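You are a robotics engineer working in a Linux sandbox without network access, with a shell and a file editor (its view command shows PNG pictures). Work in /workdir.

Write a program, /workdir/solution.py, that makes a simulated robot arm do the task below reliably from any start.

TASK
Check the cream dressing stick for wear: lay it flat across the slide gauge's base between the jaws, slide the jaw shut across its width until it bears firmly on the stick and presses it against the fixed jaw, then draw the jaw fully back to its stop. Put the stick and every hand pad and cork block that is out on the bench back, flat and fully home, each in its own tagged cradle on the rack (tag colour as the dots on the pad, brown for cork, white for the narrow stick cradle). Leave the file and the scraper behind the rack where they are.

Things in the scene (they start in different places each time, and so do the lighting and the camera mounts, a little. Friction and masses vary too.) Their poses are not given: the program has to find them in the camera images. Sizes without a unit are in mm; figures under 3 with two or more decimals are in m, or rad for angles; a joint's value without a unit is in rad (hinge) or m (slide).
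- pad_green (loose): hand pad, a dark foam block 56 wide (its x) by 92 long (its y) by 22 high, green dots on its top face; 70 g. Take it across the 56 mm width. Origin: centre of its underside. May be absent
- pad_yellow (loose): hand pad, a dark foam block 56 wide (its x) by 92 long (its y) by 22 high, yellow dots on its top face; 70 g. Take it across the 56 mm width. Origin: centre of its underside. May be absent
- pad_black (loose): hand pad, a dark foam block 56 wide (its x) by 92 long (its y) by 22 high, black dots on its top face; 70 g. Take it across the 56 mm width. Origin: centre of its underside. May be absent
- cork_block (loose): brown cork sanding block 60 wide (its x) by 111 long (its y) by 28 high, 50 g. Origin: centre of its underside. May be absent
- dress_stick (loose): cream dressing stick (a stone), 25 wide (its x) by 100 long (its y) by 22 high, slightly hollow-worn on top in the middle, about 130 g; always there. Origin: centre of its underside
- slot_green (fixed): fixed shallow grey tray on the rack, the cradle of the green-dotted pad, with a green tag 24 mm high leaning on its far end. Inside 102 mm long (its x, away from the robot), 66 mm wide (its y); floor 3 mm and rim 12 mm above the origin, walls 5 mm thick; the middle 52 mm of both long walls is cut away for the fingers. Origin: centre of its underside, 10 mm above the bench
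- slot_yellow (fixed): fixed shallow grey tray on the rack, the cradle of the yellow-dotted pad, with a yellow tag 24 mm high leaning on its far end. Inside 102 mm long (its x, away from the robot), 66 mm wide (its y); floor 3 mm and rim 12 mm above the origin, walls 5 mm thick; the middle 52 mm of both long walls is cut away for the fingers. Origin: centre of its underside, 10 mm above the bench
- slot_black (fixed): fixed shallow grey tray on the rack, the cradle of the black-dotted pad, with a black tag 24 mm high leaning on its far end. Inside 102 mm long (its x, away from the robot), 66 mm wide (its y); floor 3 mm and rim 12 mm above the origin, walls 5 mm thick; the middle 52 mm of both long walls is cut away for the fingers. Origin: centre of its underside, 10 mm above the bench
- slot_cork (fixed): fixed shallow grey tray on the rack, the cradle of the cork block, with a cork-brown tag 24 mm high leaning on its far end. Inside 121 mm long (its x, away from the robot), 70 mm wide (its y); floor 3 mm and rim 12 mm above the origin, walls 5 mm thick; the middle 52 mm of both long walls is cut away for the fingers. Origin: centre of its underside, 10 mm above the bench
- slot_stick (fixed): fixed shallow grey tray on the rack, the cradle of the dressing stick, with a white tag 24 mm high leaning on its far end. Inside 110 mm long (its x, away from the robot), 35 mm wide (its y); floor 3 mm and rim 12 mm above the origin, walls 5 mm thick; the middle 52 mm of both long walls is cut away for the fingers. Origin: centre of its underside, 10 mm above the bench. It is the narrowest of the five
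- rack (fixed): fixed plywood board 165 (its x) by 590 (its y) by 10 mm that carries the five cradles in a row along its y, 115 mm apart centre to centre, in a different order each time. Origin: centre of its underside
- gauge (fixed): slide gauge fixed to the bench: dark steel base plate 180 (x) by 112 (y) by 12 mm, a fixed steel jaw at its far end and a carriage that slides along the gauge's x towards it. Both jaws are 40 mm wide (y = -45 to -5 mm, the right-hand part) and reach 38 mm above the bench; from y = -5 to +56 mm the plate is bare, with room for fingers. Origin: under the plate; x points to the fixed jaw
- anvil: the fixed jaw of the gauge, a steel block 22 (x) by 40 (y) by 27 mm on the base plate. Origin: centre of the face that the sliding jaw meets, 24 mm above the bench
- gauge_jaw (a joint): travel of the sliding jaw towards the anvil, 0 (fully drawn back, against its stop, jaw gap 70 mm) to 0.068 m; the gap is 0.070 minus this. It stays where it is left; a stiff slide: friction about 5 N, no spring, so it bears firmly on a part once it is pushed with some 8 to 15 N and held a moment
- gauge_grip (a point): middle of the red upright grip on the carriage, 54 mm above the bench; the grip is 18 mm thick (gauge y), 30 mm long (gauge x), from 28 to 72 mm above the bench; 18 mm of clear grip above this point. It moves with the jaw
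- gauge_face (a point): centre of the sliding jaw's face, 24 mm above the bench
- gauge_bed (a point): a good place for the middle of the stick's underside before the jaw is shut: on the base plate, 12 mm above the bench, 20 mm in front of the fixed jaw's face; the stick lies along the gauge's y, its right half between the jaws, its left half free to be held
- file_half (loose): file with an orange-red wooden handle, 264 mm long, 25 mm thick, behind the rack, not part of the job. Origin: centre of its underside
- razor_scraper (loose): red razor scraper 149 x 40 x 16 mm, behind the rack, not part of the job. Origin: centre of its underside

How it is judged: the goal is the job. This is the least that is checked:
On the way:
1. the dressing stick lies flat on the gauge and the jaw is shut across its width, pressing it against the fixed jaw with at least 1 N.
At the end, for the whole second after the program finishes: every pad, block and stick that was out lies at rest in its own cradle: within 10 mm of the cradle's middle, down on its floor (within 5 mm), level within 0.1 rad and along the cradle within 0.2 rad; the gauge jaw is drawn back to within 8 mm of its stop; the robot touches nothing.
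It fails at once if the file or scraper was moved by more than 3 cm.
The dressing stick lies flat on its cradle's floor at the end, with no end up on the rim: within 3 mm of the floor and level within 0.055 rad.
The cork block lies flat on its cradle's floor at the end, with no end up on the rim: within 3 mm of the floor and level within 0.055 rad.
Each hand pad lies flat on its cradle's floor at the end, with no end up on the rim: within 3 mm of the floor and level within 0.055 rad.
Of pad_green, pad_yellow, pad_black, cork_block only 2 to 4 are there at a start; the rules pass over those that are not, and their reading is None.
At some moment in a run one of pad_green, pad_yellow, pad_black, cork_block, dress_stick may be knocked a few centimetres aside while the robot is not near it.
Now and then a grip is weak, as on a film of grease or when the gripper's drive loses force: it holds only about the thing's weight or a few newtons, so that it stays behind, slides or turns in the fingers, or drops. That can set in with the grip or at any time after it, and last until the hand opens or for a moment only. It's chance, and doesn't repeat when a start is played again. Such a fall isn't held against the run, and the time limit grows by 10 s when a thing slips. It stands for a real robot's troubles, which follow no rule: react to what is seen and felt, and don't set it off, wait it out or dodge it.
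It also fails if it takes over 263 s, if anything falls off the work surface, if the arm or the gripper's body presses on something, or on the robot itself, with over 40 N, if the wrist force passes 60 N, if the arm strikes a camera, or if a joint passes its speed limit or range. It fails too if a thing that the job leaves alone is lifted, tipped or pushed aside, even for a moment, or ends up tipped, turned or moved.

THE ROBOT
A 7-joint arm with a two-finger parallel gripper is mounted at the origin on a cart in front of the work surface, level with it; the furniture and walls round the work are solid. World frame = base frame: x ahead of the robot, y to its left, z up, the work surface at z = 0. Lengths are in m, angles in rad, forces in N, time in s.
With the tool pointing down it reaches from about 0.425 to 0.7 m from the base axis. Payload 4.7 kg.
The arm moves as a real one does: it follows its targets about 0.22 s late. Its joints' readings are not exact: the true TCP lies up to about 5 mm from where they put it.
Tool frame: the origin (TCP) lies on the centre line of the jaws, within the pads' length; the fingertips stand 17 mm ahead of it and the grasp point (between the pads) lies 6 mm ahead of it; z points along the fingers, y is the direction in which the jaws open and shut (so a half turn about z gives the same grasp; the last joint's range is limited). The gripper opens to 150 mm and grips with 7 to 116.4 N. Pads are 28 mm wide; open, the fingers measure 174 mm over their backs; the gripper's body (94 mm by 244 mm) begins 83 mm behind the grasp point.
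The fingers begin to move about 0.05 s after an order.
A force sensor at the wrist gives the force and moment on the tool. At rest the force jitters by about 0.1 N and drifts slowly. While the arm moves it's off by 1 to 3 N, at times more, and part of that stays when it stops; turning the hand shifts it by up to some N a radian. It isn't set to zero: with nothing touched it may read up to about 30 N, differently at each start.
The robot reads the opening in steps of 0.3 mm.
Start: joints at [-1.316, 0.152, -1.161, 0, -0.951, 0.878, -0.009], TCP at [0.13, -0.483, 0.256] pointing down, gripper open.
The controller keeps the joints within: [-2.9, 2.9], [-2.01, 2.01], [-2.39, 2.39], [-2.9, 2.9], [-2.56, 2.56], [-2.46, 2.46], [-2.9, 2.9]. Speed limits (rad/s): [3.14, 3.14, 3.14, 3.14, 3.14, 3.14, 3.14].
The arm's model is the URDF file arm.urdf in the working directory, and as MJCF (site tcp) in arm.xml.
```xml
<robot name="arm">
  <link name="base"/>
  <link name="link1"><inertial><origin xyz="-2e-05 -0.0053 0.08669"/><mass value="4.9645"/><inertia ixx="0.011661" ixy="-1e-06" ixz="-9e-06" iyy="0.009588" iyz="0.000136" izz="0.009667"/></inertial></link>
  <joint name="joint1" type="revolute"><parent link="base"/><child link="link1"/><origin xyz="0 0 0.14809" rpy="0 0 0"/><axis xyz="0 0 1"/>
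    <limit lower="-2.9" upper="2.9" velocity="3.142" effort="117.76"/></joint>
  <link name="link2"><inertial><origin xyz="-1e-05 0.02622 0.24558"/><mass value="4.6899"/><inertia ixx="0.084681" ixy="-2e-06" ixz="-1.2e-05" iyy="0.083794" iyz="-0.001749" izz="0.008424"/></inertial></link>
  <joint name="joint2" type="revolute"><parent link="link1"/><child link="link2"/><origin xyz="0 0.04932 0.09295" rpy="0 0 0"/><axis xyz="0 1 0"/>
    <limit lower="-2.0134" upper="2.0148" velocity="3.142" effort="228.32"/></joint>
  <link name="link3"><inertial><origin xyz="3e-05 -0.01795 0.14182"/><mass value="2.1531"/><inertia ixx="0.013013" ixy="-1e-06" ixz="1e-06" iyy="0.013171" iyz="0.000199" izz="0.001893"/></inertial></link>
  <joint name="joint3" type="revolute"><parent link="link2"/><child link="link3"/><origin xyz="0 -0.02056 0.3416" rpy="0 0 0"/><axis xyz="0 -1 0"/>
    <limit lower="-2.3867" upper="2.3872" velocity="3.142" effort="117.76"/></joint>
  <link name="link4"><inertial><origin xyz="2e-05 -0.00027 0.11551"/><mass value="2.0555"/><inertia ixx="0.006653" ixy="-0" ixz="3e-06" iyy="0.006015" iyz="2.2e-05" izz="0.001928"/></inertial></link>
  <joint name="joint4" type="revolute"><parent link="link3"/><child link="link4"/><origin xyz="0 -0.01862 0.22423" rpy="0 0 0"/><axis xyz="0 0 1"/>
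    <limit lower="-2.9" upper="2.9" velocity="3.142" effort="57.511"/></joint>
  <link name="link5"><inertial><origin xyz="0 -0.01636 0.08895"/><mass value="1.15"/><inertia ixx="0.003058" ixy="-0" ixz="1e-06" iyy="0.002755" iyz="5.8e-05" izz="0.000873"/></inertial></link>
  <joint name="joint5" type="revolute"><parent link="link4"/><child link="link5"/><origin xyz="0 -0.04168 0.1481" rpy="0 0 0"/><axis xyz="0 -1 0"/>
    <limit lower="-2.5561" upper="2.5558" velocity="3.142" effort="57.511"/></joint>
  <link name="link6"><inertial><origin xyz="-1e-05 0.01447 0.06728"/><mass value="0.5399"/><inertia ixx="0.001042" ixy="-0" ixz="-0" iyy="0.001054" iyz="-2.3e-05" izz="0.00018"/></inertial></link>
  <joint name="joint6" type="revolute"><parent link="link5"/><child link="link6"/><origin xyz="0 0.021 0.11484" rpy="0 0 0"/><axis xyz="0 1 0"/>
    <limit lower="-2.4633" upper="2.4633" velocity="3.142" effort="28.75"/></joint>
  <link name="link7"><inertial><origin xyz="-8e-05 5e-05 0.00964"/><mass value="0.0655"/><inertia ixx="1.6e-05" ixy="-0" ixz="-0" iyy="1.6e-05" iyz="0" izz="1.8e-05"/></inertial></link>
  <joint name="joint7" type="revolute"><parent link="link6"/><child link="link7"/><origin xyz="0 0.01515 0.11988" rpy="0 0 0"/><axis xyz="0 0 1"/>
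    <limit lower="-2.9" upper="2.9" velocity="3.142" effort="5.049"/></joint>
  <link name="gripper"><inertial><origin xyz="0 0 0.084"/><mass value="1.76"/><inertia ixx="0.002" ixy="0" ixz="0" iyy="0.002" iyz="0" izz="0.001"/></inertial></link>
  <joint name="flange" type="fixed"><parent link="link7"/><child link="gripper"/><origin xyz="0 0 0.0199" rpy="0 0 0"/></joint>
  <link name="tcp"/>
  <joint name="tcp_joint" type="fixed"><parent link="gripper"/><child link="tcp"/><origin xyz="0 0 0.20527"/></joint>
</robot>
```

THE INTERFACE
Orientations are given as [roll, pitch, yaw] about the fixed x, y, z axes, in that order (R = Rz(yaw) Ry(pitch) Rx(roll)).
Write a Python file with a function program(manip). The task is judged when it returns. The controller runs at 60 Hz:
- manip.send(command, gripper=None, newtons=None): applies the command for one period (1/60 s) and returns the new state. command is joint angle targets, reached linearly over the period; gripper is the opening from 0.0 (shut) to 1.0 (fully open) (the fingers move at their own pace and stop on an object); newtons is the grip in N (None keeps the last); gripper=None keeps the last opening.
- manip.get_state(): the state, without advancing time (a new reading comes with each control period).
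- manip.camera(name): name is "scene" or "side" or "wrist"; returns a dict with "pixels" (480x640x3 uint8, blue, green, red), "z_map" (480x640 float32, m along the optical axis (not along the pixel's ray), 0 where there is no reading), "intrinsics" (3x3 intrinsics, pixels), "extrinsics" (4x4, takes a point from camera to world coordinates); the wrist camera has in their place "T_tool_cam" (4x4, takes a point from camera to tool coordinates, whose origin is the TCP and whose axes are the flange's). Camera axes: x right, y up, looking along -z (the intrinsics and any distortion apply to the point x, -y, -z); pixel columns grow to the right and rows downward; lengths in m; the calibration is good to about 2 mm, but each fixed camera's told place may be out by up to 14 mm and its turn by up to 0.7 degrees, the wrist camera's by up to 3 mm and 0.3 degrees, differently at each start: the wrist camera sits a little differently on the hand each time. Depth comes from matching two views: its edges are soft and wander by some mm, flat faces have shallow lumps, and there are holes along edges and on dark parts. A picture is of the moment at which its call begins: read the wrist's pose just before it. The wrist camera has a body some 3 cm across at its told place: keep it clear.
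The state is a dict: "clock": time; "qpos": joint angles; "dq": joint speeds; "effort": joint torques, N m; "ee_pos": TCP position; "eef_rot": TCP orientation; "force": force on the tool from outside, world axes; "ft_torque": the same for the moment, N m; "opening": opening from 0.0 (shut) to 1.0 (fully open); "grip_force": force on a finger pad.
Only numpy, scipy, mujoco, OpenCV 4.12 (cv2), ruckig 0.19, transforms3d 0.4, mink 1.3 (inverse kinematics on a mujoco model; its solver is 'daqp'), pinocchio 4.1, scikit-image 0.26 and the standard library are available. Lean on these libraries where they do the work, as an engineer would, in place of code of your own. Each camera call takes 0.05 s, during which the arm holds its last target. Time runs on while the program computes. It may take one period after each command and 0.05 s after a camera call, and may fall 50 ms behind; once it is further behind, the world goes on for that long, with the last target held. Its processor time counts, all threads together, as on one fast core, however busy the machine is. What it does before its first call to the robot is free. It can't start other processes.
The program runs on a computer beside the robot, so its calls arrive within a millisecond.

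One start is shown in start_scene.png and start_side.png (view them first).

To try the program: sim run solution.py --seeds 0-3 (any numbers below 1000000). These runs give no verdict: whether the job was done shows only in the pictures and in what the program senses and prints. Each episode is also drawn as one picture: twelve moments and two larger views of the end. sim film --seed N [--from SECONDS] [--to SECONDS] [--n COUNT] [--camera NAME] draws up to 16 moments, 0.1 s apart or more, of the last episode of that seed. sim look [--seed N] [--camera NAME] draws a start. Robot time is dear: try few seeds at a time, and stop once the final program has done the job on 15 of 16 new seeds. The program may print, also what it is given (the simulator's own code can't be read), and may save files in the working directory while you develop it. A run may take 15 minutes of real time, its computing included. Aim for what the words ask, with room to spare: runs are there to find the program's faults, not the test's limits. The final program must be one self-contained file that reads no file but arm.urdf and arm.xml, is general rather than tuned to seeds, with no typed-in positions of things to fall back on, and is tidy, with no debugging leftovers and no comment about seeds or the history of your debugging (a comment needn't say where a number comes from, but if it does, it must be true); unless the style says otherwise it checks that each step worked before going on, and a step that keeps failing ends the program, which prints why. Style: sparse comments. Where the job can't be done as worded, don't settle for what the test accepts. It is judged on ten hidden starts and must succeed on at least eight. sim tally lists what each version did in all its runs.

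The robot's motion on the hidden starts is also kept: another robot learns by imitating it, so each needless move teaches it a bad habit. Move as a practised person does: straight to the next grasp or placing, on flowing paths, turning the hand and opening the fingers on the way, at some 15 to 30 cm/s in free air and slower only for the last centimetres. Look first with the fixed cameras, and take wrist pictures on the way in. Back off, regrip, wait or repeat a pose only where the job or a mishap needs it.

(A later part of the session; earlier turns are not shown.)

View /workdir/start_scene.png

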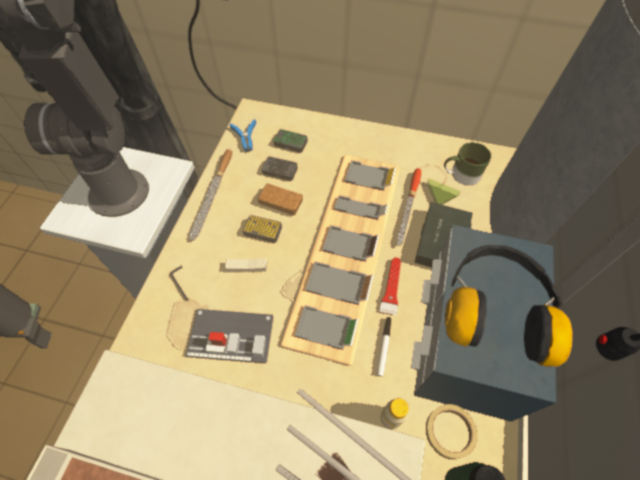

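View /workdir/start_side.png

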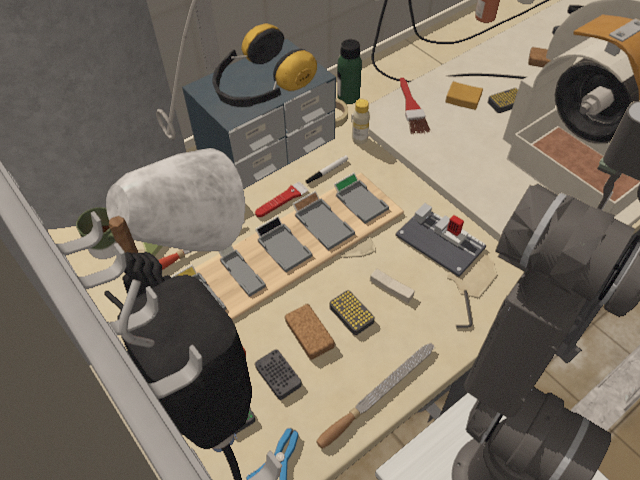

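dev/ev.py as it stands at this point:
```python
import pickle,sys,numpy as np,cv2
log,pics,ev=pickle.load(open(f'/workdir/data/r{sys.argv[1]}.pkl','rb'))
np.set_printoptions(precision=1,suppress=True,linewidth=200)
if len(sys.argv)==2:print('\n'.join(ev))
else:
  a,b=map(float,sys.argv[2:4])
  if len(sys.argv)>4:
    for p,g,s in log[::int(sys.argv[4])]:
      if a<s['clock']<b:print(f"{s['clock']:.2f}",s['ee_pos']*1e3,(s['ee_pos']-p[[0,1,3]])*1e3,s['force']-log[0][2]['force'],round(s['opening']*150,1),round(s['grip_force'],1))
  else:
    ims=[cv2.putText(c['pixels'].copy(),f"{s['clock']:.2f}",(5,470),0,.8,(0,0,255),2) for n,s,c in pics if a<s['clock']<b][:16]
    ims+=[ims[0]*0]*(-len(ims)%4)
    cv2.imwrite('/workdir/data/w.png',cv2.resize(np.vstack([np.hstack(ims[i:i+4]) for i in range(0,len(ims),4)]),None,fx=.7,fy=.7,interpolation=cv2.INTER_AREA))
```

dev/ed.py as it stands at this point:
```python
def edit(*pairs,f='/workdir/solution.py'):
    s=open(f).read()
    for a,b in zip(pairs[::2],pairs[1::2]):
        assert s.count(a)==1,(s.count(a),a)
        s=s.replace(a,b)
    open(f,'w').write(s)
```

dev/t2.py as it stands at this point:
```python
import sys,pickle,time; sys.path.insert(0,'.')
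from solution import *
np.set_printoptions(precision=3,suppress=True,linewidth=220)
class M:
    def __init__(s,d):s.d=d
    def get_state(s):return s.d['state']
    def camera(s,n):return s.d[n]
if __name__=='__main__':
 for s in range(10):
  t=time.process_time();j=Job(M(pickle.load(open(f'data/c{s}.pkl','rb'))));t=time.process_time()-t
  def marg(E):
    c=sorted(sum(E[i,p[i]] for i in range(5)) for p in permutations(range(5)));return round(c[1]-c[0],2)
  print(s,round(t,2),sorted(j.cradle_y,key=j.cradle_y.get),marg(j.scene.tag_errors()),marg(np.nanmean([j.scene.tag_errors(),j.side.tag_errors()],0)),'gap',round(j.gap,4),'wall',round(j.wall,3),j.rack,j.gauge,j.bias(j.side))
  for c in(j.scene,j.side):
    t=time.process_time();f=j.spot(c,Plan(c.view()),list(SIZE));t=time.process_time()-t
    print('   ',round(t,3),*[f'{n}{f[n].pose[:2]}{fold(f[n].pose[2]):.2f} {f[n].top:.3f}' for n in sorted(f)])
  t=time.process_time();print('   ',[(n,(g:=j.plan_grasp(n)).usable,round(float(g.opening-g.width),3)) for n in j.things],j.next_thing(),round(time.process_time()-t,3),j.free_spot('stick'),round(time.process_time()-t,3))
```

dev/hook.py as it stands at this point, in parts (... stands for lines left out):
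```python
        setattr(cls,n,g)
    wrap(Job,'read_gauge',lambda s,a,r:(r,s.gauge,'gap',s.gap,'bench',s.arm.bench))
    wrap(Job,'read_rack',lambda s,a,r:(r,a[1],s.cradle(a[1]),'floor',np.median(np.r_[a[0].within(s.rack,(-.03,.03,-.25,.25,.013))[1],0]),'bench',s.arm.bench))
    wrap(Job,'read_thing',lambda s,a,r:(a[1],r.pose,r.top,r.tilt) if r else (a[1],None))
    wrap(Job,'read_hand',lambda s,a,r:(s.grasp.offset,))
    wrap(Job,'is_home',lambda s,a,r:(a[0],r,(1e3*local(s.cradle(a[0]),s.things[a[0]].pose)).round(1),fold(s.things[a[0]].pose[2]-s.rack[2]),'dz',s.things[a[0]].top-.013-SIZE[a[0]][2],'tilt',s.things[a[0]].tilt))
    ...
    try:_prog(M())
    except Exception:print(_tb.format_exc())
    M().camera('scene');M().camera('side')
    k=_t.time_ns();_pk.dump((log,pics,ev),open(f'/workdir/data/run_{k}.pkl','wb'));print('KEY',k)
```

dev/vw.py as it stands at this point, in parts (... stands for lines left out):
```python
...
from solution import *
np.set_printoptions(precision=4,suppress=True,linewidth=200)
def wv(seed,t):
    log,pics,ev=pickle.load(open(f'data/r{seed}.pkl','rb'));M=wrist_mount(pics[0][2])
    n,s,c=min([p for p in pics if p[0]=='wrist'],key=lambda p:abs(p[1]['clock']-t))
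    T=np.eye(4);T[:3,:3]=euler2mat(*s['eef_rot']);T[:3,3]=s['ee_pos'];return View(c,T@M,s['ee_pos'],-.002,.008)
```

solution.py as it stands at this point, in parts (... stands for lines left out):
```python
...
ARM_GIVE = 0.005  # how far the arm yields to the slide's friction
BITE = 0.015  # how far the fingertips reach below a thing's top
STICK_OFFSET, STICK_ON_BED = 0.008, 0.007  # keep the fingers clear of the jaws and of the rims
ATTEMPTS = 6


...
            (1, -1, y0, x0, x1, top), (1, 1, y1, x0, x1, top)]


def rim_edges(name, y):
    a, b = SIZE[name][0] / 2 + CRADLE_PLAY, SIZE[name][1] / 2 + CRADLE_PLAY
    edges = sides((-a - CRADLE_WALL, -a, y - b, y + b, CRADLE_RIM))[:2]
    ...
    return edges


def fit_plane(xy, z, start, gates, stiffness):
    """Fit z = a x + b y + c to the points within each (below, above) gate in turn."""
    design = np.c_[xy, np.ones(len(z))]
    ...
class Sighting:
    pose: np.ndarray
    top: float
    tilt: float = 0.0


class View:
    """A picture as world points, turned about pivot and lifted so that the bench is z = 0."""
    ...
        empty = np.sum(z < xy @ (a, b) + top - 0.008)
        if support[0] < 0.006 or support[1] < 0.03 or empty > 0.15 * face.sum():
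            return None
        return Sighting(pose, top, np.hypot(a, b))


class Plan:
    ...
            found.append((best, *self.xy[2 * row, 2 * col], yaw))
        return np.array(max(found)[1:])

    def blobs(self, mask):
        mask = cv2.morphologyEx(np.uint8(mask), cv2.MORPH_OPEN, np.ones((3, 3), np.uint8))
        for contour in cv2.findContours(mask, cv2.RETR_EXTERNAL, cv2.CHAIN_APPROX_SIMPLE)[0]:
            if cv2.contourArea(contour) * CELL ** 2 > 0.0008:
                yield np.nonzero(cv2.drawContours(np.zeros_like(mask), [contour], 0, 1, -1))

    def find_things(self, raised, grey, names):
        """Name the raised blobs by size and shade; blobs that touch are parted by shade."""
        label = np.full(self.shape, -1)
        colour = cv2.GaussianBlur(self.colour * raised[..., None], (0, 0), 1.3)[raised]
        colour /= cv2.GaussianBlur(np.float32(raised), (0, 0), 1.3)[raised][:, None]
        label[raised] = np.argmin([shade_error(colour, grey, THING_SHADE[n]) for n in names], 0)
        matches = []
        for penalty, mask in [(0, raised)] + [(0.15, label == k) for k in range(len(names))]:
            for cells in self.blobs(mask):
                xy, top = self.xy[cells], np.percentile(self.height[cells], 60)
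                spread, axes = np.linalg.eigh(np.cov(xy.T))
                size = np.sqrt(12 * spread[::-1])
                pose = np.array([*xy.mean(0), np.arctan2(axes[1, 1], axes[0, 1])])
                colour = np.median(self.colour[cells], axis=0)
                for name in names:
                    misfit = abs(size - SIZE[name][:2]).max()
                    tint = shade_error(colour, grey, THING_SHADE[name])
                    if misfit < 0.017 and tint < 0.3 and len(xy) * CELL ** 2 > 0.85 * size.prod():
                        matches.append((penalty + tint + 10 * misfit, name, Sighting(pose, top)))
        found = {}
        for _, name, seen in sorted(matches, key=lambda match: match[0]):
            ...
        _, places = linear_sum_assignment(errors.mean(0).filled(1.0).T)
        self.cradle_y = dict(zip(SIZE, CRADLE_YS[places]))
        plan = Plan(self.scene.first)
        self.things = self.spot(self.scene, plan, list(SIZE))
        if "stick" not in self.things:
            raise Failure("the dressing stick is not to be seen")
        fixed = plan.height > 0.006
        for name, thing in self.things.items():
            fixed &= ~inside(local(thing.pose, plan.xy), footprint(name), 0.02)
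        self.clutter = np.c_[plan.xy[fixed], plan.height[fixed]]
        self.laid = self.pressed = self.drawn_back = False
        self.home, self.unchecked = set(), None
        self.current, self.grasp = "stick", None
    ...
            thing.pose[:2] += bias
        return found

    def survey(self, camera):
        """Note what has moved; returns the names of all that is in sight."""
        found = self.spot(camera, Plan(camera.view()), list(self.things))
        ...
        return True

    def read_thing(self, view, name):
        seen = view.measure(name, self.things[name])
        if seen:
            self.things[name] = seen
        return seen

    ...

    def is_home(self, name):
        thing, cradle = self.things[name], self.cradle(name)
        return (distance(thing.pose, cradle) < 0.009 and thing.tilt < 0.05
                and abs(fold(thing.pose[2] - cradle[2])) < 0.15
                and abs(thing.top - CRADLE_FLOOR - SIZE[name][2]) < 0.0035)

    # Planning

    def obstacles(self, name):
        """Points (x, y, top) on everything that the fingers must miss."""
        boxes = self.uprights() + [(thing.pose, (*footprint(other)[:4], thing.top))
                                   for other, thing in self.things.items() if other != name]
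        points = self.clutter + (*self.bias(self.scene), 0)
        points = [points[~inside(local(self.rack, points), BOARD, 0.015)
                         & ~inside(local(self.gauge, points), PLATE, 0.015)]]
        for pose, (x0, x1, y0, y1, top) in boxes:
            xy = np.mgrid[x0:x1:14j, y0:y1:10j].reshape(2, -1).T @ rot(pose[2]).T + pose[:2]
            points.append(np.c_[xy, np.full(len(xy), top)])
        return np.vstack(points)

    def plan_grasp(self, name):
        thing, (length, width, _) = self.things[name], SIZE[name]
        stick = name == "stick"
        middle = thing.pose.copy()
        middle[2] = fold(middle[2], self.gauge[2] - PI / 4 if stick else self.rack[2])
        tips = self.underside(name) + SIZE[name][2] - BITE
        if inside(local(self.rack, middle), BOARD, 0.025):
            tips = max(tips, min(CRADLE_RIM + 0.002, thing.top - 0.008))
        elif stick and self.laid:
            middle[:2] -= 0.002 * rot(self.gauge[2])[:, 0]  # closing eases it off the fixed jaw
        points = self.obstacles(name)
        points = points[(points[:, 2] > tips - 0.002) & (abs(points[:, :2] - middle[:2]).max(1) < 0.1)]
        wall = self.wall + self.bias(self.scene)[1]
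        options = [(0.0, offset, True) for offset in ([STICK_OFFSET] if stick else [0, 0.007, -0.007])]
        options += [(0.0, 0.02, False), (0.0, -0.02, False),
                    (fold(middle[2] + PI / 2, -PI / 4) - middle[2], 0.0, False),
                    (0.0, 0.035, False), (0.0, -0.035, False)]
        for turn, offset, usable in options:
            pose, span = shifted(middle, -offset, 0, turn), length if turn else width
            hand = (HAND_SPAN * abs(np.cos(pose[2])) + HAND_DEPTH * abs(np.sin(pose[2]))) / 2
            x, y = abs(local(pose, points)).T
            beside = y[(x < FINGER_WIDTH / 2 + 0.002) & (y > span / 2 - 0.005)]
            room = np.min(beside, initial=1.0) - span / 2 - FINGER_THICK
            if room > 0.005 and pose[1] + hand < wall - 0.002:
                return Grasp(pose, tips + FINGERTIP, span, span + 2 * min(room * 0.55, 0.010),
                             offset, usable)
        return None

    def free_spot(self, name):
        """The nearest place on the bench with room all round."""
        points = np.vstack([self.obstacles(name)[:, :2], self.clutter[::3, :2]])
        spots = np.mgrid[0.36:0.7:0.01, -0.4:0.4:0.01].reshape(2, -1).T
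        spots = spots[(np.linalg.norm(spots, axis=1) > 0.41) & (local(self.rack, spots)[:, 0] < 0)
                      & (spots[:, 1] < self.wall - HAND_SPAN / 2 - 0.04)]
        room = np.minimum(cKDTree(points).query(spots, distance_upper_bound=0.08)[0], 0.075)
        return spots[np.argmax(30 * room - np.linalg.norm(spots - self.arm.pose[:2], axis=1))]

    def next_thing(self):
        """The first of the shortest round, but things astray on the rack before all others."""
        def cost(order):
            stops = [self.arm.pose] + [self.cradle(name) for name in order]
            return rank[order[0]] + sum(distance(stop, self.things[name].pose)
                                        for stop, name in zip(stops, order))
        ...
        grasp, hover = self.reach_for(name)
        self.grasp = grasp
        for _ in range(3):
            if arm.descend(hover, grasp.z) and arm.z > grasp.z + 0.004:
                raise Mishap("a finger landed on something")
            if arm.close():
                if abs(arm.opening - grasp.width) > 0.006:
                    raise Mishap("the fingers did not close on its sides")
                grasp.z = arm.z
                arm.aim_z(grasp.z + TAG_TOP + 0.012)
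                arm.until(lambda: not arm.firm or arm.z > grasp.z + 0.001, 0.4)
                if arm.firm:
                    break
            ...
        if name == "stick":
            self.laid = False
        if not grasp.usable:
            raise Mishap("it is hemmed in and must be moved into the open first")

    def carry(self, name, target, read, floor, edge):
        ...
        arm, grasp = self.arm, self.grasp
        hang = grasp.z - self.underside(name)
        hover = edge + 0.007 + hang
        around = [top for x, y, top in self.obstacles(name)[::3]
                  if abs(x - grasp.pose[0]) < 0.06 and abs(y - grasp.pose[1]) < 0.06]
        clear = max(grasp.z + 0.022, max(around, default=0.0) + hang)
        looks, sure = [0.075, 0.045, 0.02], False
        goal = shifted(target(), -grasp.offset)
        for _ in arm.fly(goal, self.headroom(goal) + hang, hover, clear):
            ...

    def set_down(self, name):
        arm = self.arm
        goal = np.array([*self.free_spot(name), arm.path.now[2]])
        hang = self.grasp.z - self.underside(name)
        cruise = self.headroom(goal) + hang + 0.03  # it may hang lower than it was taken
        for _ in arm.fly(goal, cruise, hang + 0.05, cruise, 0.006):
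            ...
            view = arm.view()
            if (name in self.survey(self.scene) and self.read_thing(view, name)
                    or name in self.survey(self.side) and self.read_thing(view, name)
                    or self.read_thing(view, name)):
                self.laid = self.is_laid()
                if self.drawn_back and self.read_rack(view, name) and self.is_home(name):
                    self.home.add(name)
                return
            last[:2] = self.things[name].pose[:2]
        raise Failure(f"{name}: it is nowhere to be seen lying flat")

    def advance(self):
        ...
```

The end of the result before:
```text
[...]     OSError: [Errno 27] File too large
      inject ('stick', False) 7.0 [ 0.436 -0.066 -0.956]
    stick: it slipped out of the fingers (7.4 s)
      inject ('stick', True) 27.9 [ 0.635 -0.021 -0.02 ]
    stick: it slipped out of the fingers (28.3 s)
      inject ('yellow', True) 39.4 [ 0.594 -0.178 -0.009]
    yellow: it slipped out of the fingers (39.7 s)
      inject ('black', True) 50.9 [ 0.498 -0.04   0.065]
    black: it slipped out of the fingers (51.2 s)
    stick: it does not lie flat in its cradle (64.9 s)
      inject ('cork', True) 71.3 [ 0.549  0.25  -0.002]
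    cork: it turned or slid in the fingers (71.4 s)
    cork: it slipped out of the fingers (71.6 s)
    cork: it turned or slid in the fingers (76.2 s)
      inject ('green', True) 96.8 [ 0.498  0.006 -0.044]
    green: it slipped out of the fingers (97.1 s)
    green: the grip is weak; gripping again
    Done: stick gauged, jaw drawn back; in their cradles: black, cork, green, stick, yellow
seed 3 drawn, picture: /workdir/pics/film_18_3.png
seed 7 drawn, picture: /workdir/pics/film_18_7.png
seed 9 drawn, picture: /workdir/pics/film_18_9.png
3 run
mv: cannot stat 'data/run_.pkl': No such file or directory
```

```bash
cd /workdir; rm -f data/run_*; python3 dev/ev.py 3 | head -14; python3 dev/ev.py 7 | tail -22; python3 dev/ev.py 3 6 13; cp data/w.png data/a.png; python3 dev/ev.py 7 29 40
```

View /workdir/data/a.png

View /workdir/data/w.png

```text
  0.33 start [ 0.4277 -0.3062 -0.1487] 0.0379 {'green': array([ 0.4149, -0.1186,  3.1251]), 'stick': array([ 0.4387, -0.0099, -2.9838]), 'cork': array([ 0.4298,  0.2035, -3.0343]), 'yellow': array([ 0.4444,  0.2974, -3.033 ])}
  2.04 read_gauge True [ 0.4269 -0.3103 -0.1608] gap 0.0403 bench -0.0015
  2.73 read_thing stick [ 0.4383 -0.0178 -3.0052] 0.0223 0.0030
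  4.54 close True 0.0248 [ 0.4304 -0.019   0.1367] 0.0247
  6.49 read_hand 0.0080
  6.49 read_gauge True [ 0.4274 -0.3118 -0.1656] gap 0.0406 bench -0.0007
  6.71 carry RAISED it slipped out of the fingers
  8.11 survey scene ['cork', 'stick', 'yellow']
  8.11 read_thing stick [ 0.4972 -0.2376  2.6399] 0.0227 0.0074
  8.56 read_thing stick [ 0.4979 -0.2378  2.6351] 0.0227 0.0136
 11.74 survey scene ['cork', 'stick', 'yellow']
 11.74 read_thing stick [ 0.4984 -0.2372  2.6358] 0.0228 0.0030
 11.82 read_thing stick [ 0.4986 -0.237   2.6387] 0.0228 0.0062
 14.78 survey scene ['cork', 'stick', 'yellow']
 29.00 close True 0.0248 [ 0.4797 -0.2928 -1.5329] 0.0381
 30.53 carry RAISED it slipped out of the fingers
 32.07 survey scene []
 32.12 survey side ['black', 'stick', 'yellow']
 32.12 read_thing stick [ 0.5482 -0.2173  2.2119] 0.0338 0.4150
 32.12 read_rack True stick [ 0.6496 -0.1025 -0.0296] floor 0.0123 bench -0.0007
 32.12 is_home stick False [ -98.  -117.8] -0.9000 dz -0.0012 tilt 0.4150
 32.97 read_thing stick [ 0.5496 -0.217   2.1759] 0.0335 0.5340
 34.77 close True 0.0160 [ 0.5454 -0.211  -0.9667] 0.0440
 35.98 survey scene ['yellow']
 36.03 survey side ['black', 'stick', 'yellow']
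 36.03 read_thing stick None
 36.03 read_thing stick None
 37.28 survey scene ['yellow']
 37.33 survey side ['black', 'stick', 'yellow']
 37.33 read_thing stick None
 37.33 read_thing stick None
 38.43 survey scene ['stick', 'yellow']
 38.43 read_thing stick None
 38.48 survey side ['black', 'stick', 'yellow']
 38.48 read_thing stick None
 38.48 read_thing stick None
```

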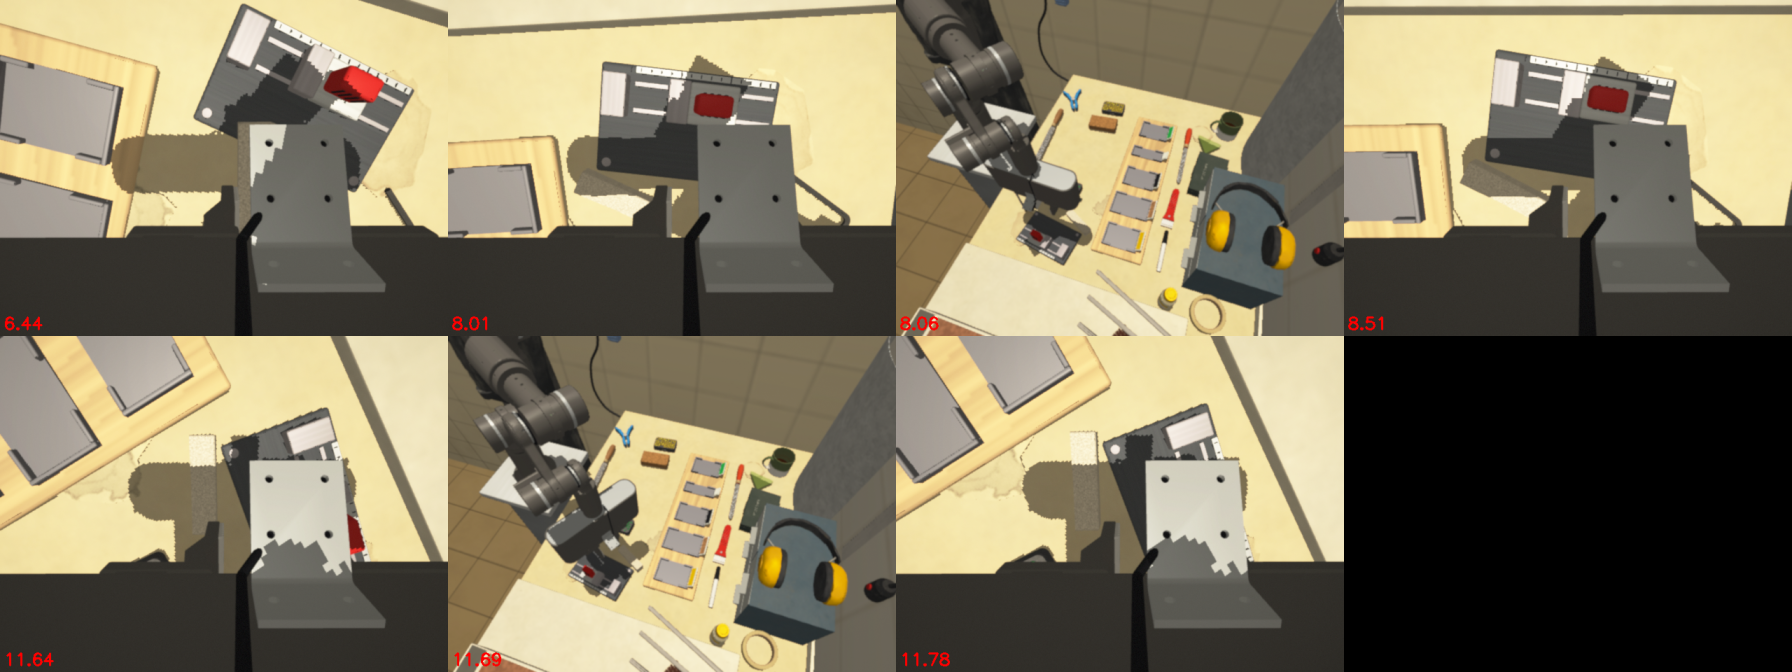

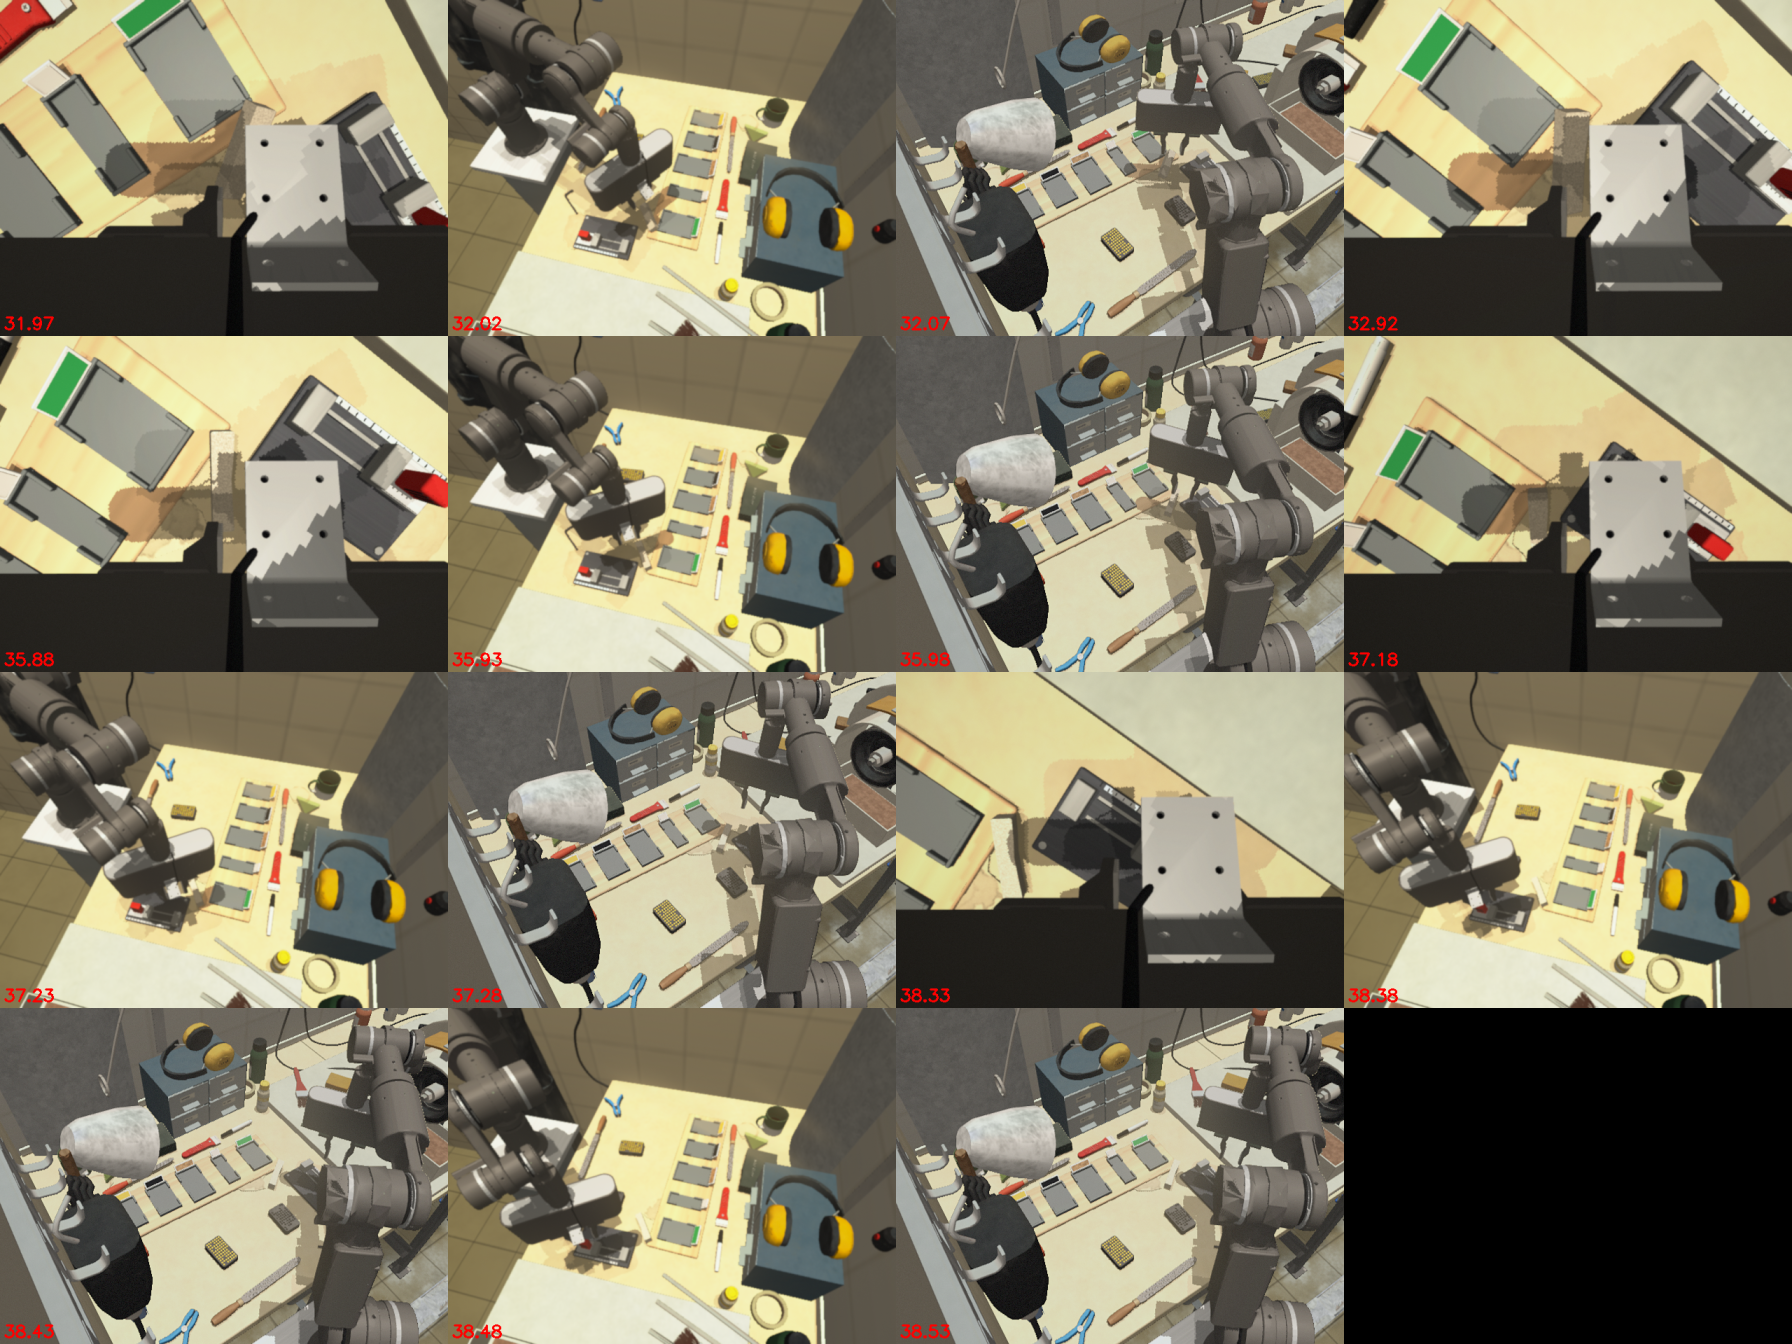

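```bash
cd /workdir; python3 - <<'E'
import sys;sys.path.insert(0,'dev')
from ed import edit
s=open('solution.py').read()
def between(a,b):return s[s.index(a):s.index(b)]
edit(between("def rim_edges(","def fit_plane("),'''def cradle_walls(name, y=0.0):
    """The near end, the far end and the four stubs of the long walls."""
    a, b = SIZE[name][0] / 2 + CRADLE_PLAY, SIZE[name][1] / 2 + CRADLE_PLAY
    return ([(x0, x0 + CRADLE_WALL, y - b, y + b, CRADLE_RIM) for x0 in (-a - CRADLE_WALL, a)]
            + [(x0, x1, y0, y0 + CRADLE_WALL, CRADLE_RIM)
               for x0, x1 in ((-a, -CRADLE_CUT), (CRADLE_CUT, a))
               for y0 in (y - b - CRADLE_WALL, y + b)])


def rim_edges(name, y):
    near, far, *stubs = map(sides, cradle_walls(name, y))
    return near[:2] + far[:1] + [edge for stub in stubs for edge in stub[2:]]


@lru_cache(maxsize=None)
def top_points(x0, x1, y0, y1):
    xs, ys = (np.linspace(a, b, int((b - a) / 0.007) + 2) for a, b in ((x0, x1), (y0, y1)))
    return np.dstack(np.meshgrid(xs, ys)).reshape(-1, 2)


''',
'''    tilt: float = 0.0
''','''    tilt: float = 0.0
    upright: bool = True
''',
'''        return Sighting(pose, top, np.hypot(a, b))
''','''        seen = Sighting(pose, top, np.hypot(a, b))
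        thirds = [z[face & (abs(xy[:, 0] - x) < 0.008)] for x in (-0.037, 0, 0.037)]
        if name == "stick" and seen.tilt < 0.1 and min(map(len, thirds)) > 300:
            # With the hollow allowed for, any face but the worn one seems to bulge.
            bulge = np.dot([np.median(part) for part in thirds], (-0.5, 1, -0.5))
            seen.upright = bulge < STICK_HOLLOW / 2.5
        return seen
''',
between("    def blobs(","    def find_things("),'''    def blobs(self, mask):
        """The cells, length and width, and place of each solid patch of the mask."""
        mask = cv2.morphologyEx(np.uint8(mask), cv2.MORPH_OPEN, np.ones((3, 3), np.uint8))
        for contour in cv2.findContours(mask, cv2.RETR_EXTERNAL, cv2.CHAIN_APPROX_SIMPLE)[0]:
            if cv2.contourArea(contour) * CELL ** 2 < 0.0008:
                continue
            cells = np.nonzero(cv2.drawContours(np.zeros_like(mask), [contour], 0, 1, -1))
            xy = self.xy[cells]
            spread, axes = np.linalg.eigh(np.cov(xy.T))
            size = np.sqrt(12 * spread[::-1])
            if len(xy) * CELL ** 2 > 0.85 * size.prod():
                pose = np.array([*xy.mean(0), np.arctan2(axes[1, 1], axes[0, 1])])
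                yield cells, size, Sighting(pose, np.percentile(self.height[cells], 60))

''',
between("            for cells in self.blobs(mask):","                colour = np.median(self.colour[cells]"),"            for cells, size, seen in self.blobs(mask):\n",
" and len(xy) * CELL ** 2 > 0.85 * size.prod():\n                        matches",":\n                        matches",
"name, Sighting(pose, top)))","name, seen))",
between("        fixed = plan.height > 0.006","        self.laid = self.pressed"),'''        clutter = plan.height > 0.006
        for pose, box in [(self.rack, BOARD), (self.gauge, PLATE)] + self.others(None):
            clutter &= ~inside(local(pose, plan.xy), box, 0.02)
        clutter = cv2.morphologyEx(np.uint8(clutter), cv2.MORPH_OPEN, np.ones((3, 3), np.uint8)) > 0
        self.clutter = np.c_[plan.xy[clutter], plan.height[clutter]]
        self.clutter_tree = cKDTree(self.clutter[:, :2])
''',
between("    def spot(","    def survey("),'''    def others(self, name):
        return [(thing.pose, (*footprint(other)[:4], thing.top))
                for other, thing in self.things.items() if other != name]

    def loose(self, plan, bias, known=()):
        """The cells that stand out from the fixtures and from the known boxes."""
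        raised = plan.height > 0.011
        xy, z = plan.xy[raised] + bias, plan.height[raised]
        on_rack = local(self.rack, xy)
        fixed = inside(on_rack, BOARD, -0.005) & (z < CRADLE_RIM + 0.003)
        fixed |= on_rack[:, 0] > BOARD[1]
        fixed |= self.clutter_tree.query(xy - self.bias(self.scene), distance_upper_bound=0.012)[0] < 1
        for pose, box in [(self.rack, BOARD), (self.gauge, PLATE), *self.uprights(), *known]:
            fixed |= inside(local(pose, xy), box, 0.006) & (z < box[4] + 0.008)
        raised[raised] = ~fixed
        return raised

    def spot(self, camera, plan, names):
        found = plan.find_things(self.loose(plan, self.bias(camera)), camera.grey, names)
        for thing in found.values():
            thing.pose[:2] += self.bias(camera)
        return found

''',
"        self.things = self.spot(","        self.clutter_tree = cKDTree(np.zeros((0, 2)))\n        self.things = self.spot(",
'''        seen = view.measure(name, self.things[name])
        if seen:
''','''        """Measure a thing; if it has strayed or leans, take the nearby lump of its size."""
        seen = view.measure(name, self.things[name])
        if not seen or seen.tilt > STEEP:
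            plan = Plan(view)
            for _, size, lump in plan.blobs(self.loose(plan, 0.0, self.others(name))):
                if (abs(size - SIZE[name][:2]).max() < 0.015
                        and distance(lump.pose, self.things[name].pose) < 0.12):
                    seen = view.measure(name, lump)
                    if not seen or seen.tilt > STEEP:
                        seen = Sighting(lump.pose, lump.top, STEEP)
        if seen:
''',
"ATTEMPTS = 6","STEEP = 0.25\nATTEMPTS = 8",
between("    def obstacles(","    def next_thing("),'''    def obstacles(self, name):
        """Points (x, y, top) on everything that the fingers must miss."""
        boxes = [(self.rack, (*BOARD[:4], CRADLE_FLOOR)), (self.gauge, PLATE)]
        boxes += [(self.cradle(other), wall) for other in SIZE for wall in cradle_walls(other)]
        points = [self.clutter + (*self.bias(self.scene), 0)]
        for pose, box in boxes + self.uprights() + self.others(name):
            xy = top_points(*box[:4]) @ rot(pose[2]).T + pose[:2]
            points.append(np.column_stack([xy, np.full(len(xy), box[4])]))
        return np.vstack(points)

    def plan_grasp(self, name):
        """The best grasp with room for the fingers and the hand, or None."""
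        thing, (length, width, height) = self.things[name], SIZE[name]
        stick = name == "stick"
        middle = thing.pose.copy()
        middle[2] = fold(middle[2], self.gauge[2] - PI / 4 if stick else self.rack[2])
        if stick and self.laid:
            middle[:2] -= 0.002 * rot(self.gauge[2])[:, 0]  # closing eases it off the fixed jaw
        level = thing.tilt < 0.13
        top = self.underside(name) + height
        deepest = max(top - BITE - 0.005 * (not level), 0.005)
        points = self.obstacles(name)
        points = points[abs(points[:, :2] - middle[:2]).max(1) < 0.1]
        wall = self.wall + self.bias(self.scene)[1]
        options = [(0.0, offset, level) for offset in ([STICK_OFFSET] if stick else [0, 0.007, -0.007])]
        options += [(0.0, offset, False) for offset in (0.0, -0.01, 0.02, -0.02)]
        options += [(fold(middle[2] + PI / 2, -PI / 4) - middle[2], 0.0, False),
                    (0.0, 0.035, False), (0.0, -0.035, False)]
        for turn, offset, usable in options:
            pose, span = shifted(middle, -offset, 0, turn), length if turn else width
            hand = (HAND_SPAN * abs(np.cos(pose[2])) + HAND_DEPTH * abs(np.sin(pose[2]))) / 2
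            if pose[1] + hand > wall - 0.002:
                continue
            x, y = abs(local(pose, points)).T
            beside = (x < FINGER_WIDTH / 2 + 0.002) & (y > span / 2)
            for tips in np.arange(deepest, top - (0.007 if level else 0.011), 0.002):
                room = np.min(y[beside & (points[:, 2] > tips - 0.0015)], initial=1.0)
                room -= span / 2 + FINGER_THICK
                if room > (0.005 if level else 0.011):
                    return Grasp(pose, tips + FINGERTIP, span, span + 2 * min(room * 0.6, 0.010),
                                 offset, usable)
        return None

    def free_spot(self, name):
        """The nearest place on the bench with room all round."""
        spots = np.mgrid[NEAREST:FARTHEST:0.01, -0.4:0.4:0.01].reshape(2, -1).T
        spots = spots[(np.linalg.norm(spots, axis=1) > 0.41) & (local(self.rack, spots)[:, 0] < BOARD[0])
                      & (spots[:, 1] < self.wall - HAND_SPAN / 2 - 0.025)]
        room = cKDTree(self.obstacles(name)[:, :2]).query(spots, distance_upper_bound=0.08)[0]
        way = np.linalg.norm(spots - self.arm.pose[:2], axis=1)
        return spots[np.argmax(30 * np.minimum(room, 0.075) - way)]

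''',
"and arm.z > grasp.z + 0.004:","and arm.z - FINGERTIP > self.things[name].top - 0.007:",
'''        around = [top for x, y, top in self.obstacles(name)[::3]
                  if abs(x - grasp.pose[0]) < 0.06 and abs(y - grasp.pose[1]) < 0.06]
        clear = max(grasp.z + 0.022, max(around, default=0.0) + hang)
''','''        points = self.obstacles(name)
        around = points[inside(local(self.things[name].pose, points), footprint(name), 0.035), 2]
        clear = max(grasp.z + 0.022, around.max(initial=0.0) + hang + 0.005)
''',
'''        goal = np.array([*self.free_spot(name), arm.path.now[2]])
''','''        yaw = self.rack[2] - PI / 2 * (self.grasp.width > SIZE[name][1])
        goal = shifted(np.array([*self.free_spot(name), yaw]), -self.grasp.offset)
''',
"if abs(arm.opening - grasp.width) > 0.006:","if not -0.005 < arm.opening - grasp.width < 0.009:",
'''                grasp.z = arm.z
''','''                grasp.z = arm.z
                grasp.usable &= abs(arm.opening - grasp.width) < 0.002
''',
'''"it is hemmed in and must be moved into the open first"''','''"it lies awkwardly and must be laid down in the open first"''',
'''                self.laid = self.is_laid()
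''','''                if not self.things[name].upright:
                    raise Failure(f"{name}: it has rolled over, and I cannot set it upright")
                self.laid = self.is_laid()
''',
"< 0.009 and thing.tilt < 0.05","< 0.009 and thing.tilt < 0.05 and thing.upright",
'''                    or self.read_thing(view, name)):''','''                    or self.read_thing(view, name)):''',
"it is nowhere to be seen lying flat","it is nowhere to be seen")
edit('''k=_t.time_ns();_pk.dump((log,pics,ev)''','''pics=pics[:3]+pics[3:][-36:]
    k=_t.time_ns();_pk.dump((log,pics,ev)''',"r.top,r.tilt)","r.top,r.tilt,r.upright)",f='dev/hook.py')
E
ls -la data/r*.pkl; cat > dev/t3.py <<'E'
import sys,time,re;sys.path.insert(0,'dev')
from vw import *
from t2 import M
import solution
def job(seed):
    log,pics,ev=pickle.load(open(f'data/r{seed}.pkl','rb'))
    m=M({'state':pics[0][1],**{n:c for n,s,c in pics[:3]}});return Job(m),m,pics,ev
if __name__=='__main__':
  j,m,pics,ev=job(7);j.read_gauge(wv(7,2));j.face=-.009;j.read_rack(wv(7,31.97),'green')
  for t in(31.97,32.92,35.88,37.18,38.33):
    j.things['stick']=Sighting(np.array([.548,-.217,2.2]),.033);v=wv(7,t);t0=time.process_time();r=j.read_thing(v,'stick');t1=time.process_time();print(t,r,j.plan_grasp('stick'),t1-t0,time.process_time()-t1)
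  for n,s,c in pics[3:]:
    if n!='wrist':m.d[n]=c;cam=getattr(j,n);print(n,round(s['clock'],1),j.spot(cam,Plan(cam.view()),list(j.things)).get('stick'))
  j,m,pics,ev=job(3);j.read_gauge(wv(3,6.44));j.things['stick'].pose=np.array([.47,-.25,-1.5]);print(j.read_thing(wv(3,11.64),'stick'),j.plan_grasp('stick'))
  d=np.dot
  def dot(a,b):r=d(a,b);print(round(r*1e3,2),end=' ') if type(b)==tuple else 0;return r
  np.dot=dot
  for sd in(0,1,2,3,6,7):
    for e in job(sd)[3]:
      if (k:=re.match(r'\s*([\d.]+) read_thing stick \[(.*)\] ([\d.]+)',e)):wv(sd,float(k[1])-.06).measure('stick',Sighting(np.array(k[2].split(),float),float(k[3])))
    print()
E
OMP_NUM_THREADS=1 python3 dev/t3.py; OMP_NUM_THREADS=1 python3 dev/t2.py | grep -E '^    \['
```

```text
-rw-r--r-- 1 agent agent 62099105 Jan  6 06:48 data/r0.pkl
-rw-r--r-- 1 agent agent 59904068 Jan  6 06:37 data/r1.pkl
-rw-r--r-- 1 agent agent 64238696 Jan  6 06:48 data/r2.pkl
-rw-r--r-- 1 agent agent 56808904 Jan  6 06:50 data/r3.pkl
-rw-r--r-- 1 agent agent 46518478 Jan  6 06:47 data/r6.pkl
-rw-r--r-- 1 agent agent 65870115 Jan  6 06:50 data/r7.pkl
31.97 Sighting(pose=array([ 0.548, -0.217,  2.21 ]), top=np.float64(0.033351899447656944), tilt=np.float64(0.4321087604821912), upright=True) Grasp(pose=array([ 0.543, -0.211, -0.931]), z=np.float64(0.03235189944765694), width=0.025, opening=0.045, offset=0.008, usable=np.False_) 0.02508645300000012 0.004180047999999825
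32.92 Sighting(pose=array([ 0.551, -0.22 ,  2.228]), top=np.float32(0.03339988), tilt=0.25, upright=True) Grasp(pose=array([ 0.547, -0.213, -0.914]), z=np.float64(0.03239987977594137), width=0.025, opening=0.045, offset=0.008, usable=False) 0.036906799999999684 0.002288690000000315
35.88 Sighting(pose=array([ 0.54 , -0.226,  2.161]), top=np.float64(0.032171177967352534), tilt=np.float64(0.1220011707233591), upright=True) Grasp(pose=array([ 0.536, -0.219, -0.981]), z=np.float64(0.034171177967352535), width=0.025, opening=0.045, offset=0.008, usable=np.True_) 0.0075907320000005996 0.0026992109999994796
37.18 Sighting(pose=array([ 0.532, -0.23 ,  2.244]), top=np.float64(0.03445938052871861), tilt=np.float64(0.10535702290036153), upright=True) Grasp(pose=array([ 0.527, -0.224, -0.897]), z=np.float64(0.03645938052871861), width=0.025, opening=0.045, offset=0.008, usable=np.True_) 0.008651022999999647 0.002533361000000234
38.33 Sighting(pose=array([ 0.538, -0.224,  2.211]), top=np.float64(0.03249714287825322), tilt=np.float64(0.10445299547384512), upright=True) Grasp(pose=array([ 0.533, -0.217, -0.931]), z=np.float64(0.03449714287825322), width=0.025, opening=0.045, offset=0.008, usable=np.True_) 0.00734004999999982 0.002687698999999988
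scene 9.8 None
side 9.9 None
scene 11.6 Sighting(pose=array([ 0.445, -0.211,  1.548]), top=np.float32(0.024994241), tilt=0.0, upright=True)
scene 32.0 None
side 32.1 None
scene 35.9 None
side 36.0 Sighting(pose=array([ 0.537, -0.225,  2.114]), top=np.float32(0.028153306), tilt=0.0, upright=True)
scene 37.2 None
side 37.3 Sighting(pose=array([ 0.539, -0.231,  2.202]), top=np.float32(0.02806171), tilt=0.0, upright=True)
scene 38.4 Sighting(pose=array([ 0.532, -0.224,  2.205]), top=np.float32(0.026804999), tilt=0.0, upright=True)
side 38.4 Sighting(pose=array([ 0.537, -0.227,  2.257]), top=np.float32(0.027493186), tilt=0.0, upright=True)
scene 38.5 Sighting(pose=array([ 0.534, -0.225,  2.168]), top=np.float32(0.027496224), tilt=0.0, upright=True)
side 38.5 Sighting(pose=array([ 0.538, -0.228,  2.188]), top=np.float32(0.027203392), tilt=0.0, upright=True)
Sighting(pose=array([ 0.498, -0.237,  2.636]), top=np.float64(0.022834810310069238), tilt=np.float64(0.002970468199070349), upright=np.True_) Grasp(pose=array([ 0.491, -0.233, -0.506]), z=np.float64(0.03083481031006924), width=0.025, opening=0.045, offset=0.008, usable=np.True_)
-0.19 -0.18 
-0.22 -0.25 
-0.16 -0.2 
-0.04 -0.28 -0.07 -0.04 -0.1 -0.37 -0.18 -0.34 -0.0 
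0.01 -0.21 
-0.25 
    [('yellow', True, 0.02), ('black', True, 0.02), ('cork', True, 0.02), ('stick', True, 0.02)] black 0.017 [ 0.41 -0.03] 0.022
    [('green', True, 0.02), ('black', True, 0.02), ('stick', True, 0.02)] green 0.01 [ 0.35 -0.22] 0.015
    [('black', True, 0.02), ('stick', True, 0.02), ('green', True, 0.02), ('cork', True, 0.02), ('yellow', True, 0.02)] cork 0.026 [0.49 0.09] 0.031
    [('green', True, 0.02), ('stick', True, 0.02), ('yellow', True, 0.02), ('cork', True, 0.02)] green 0.016 [ 0.41 -0.01] 0.021
    [('cork', True, 0.02), ('green', True, 0.02), ('yellow', True, 0.02), ('stick', True, 0.02), ('black', True, 0.02)] cork 0.026 [ 0.39 -0.17] 0.03
    [('black', True, 0.02), ('green', True, 0.02), ('stick', True, 0.02)] stick 0.011 [ 0.37 -0.18] 0.016
    [('stick', True, 0.02), ('green', True, 0.02), ('yellow', True, 0.02)] stick 0.011 [ 0.37 -0.18] 0.015
    [('black', True, 0.02), ('stick', True, 0.02), ('yellow', True, 0.02)] black 0.01 [ 0.46 -0.01] 0.015
    [('black', True, 0.02), ('yellow', True, 0.02), ('stick', True, 0.02), ('green', True, 0.02)] yellow 0.016 [ 0.37 -0.18] 0.021
    [('stick', True, 0.02), ('black', True, 0.02), ('green', True, 0.02), ('yellow', True, 0.02), ('cork', True, 0.02)] black 0.025 [ 0.5  -0.19] 0.03
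```

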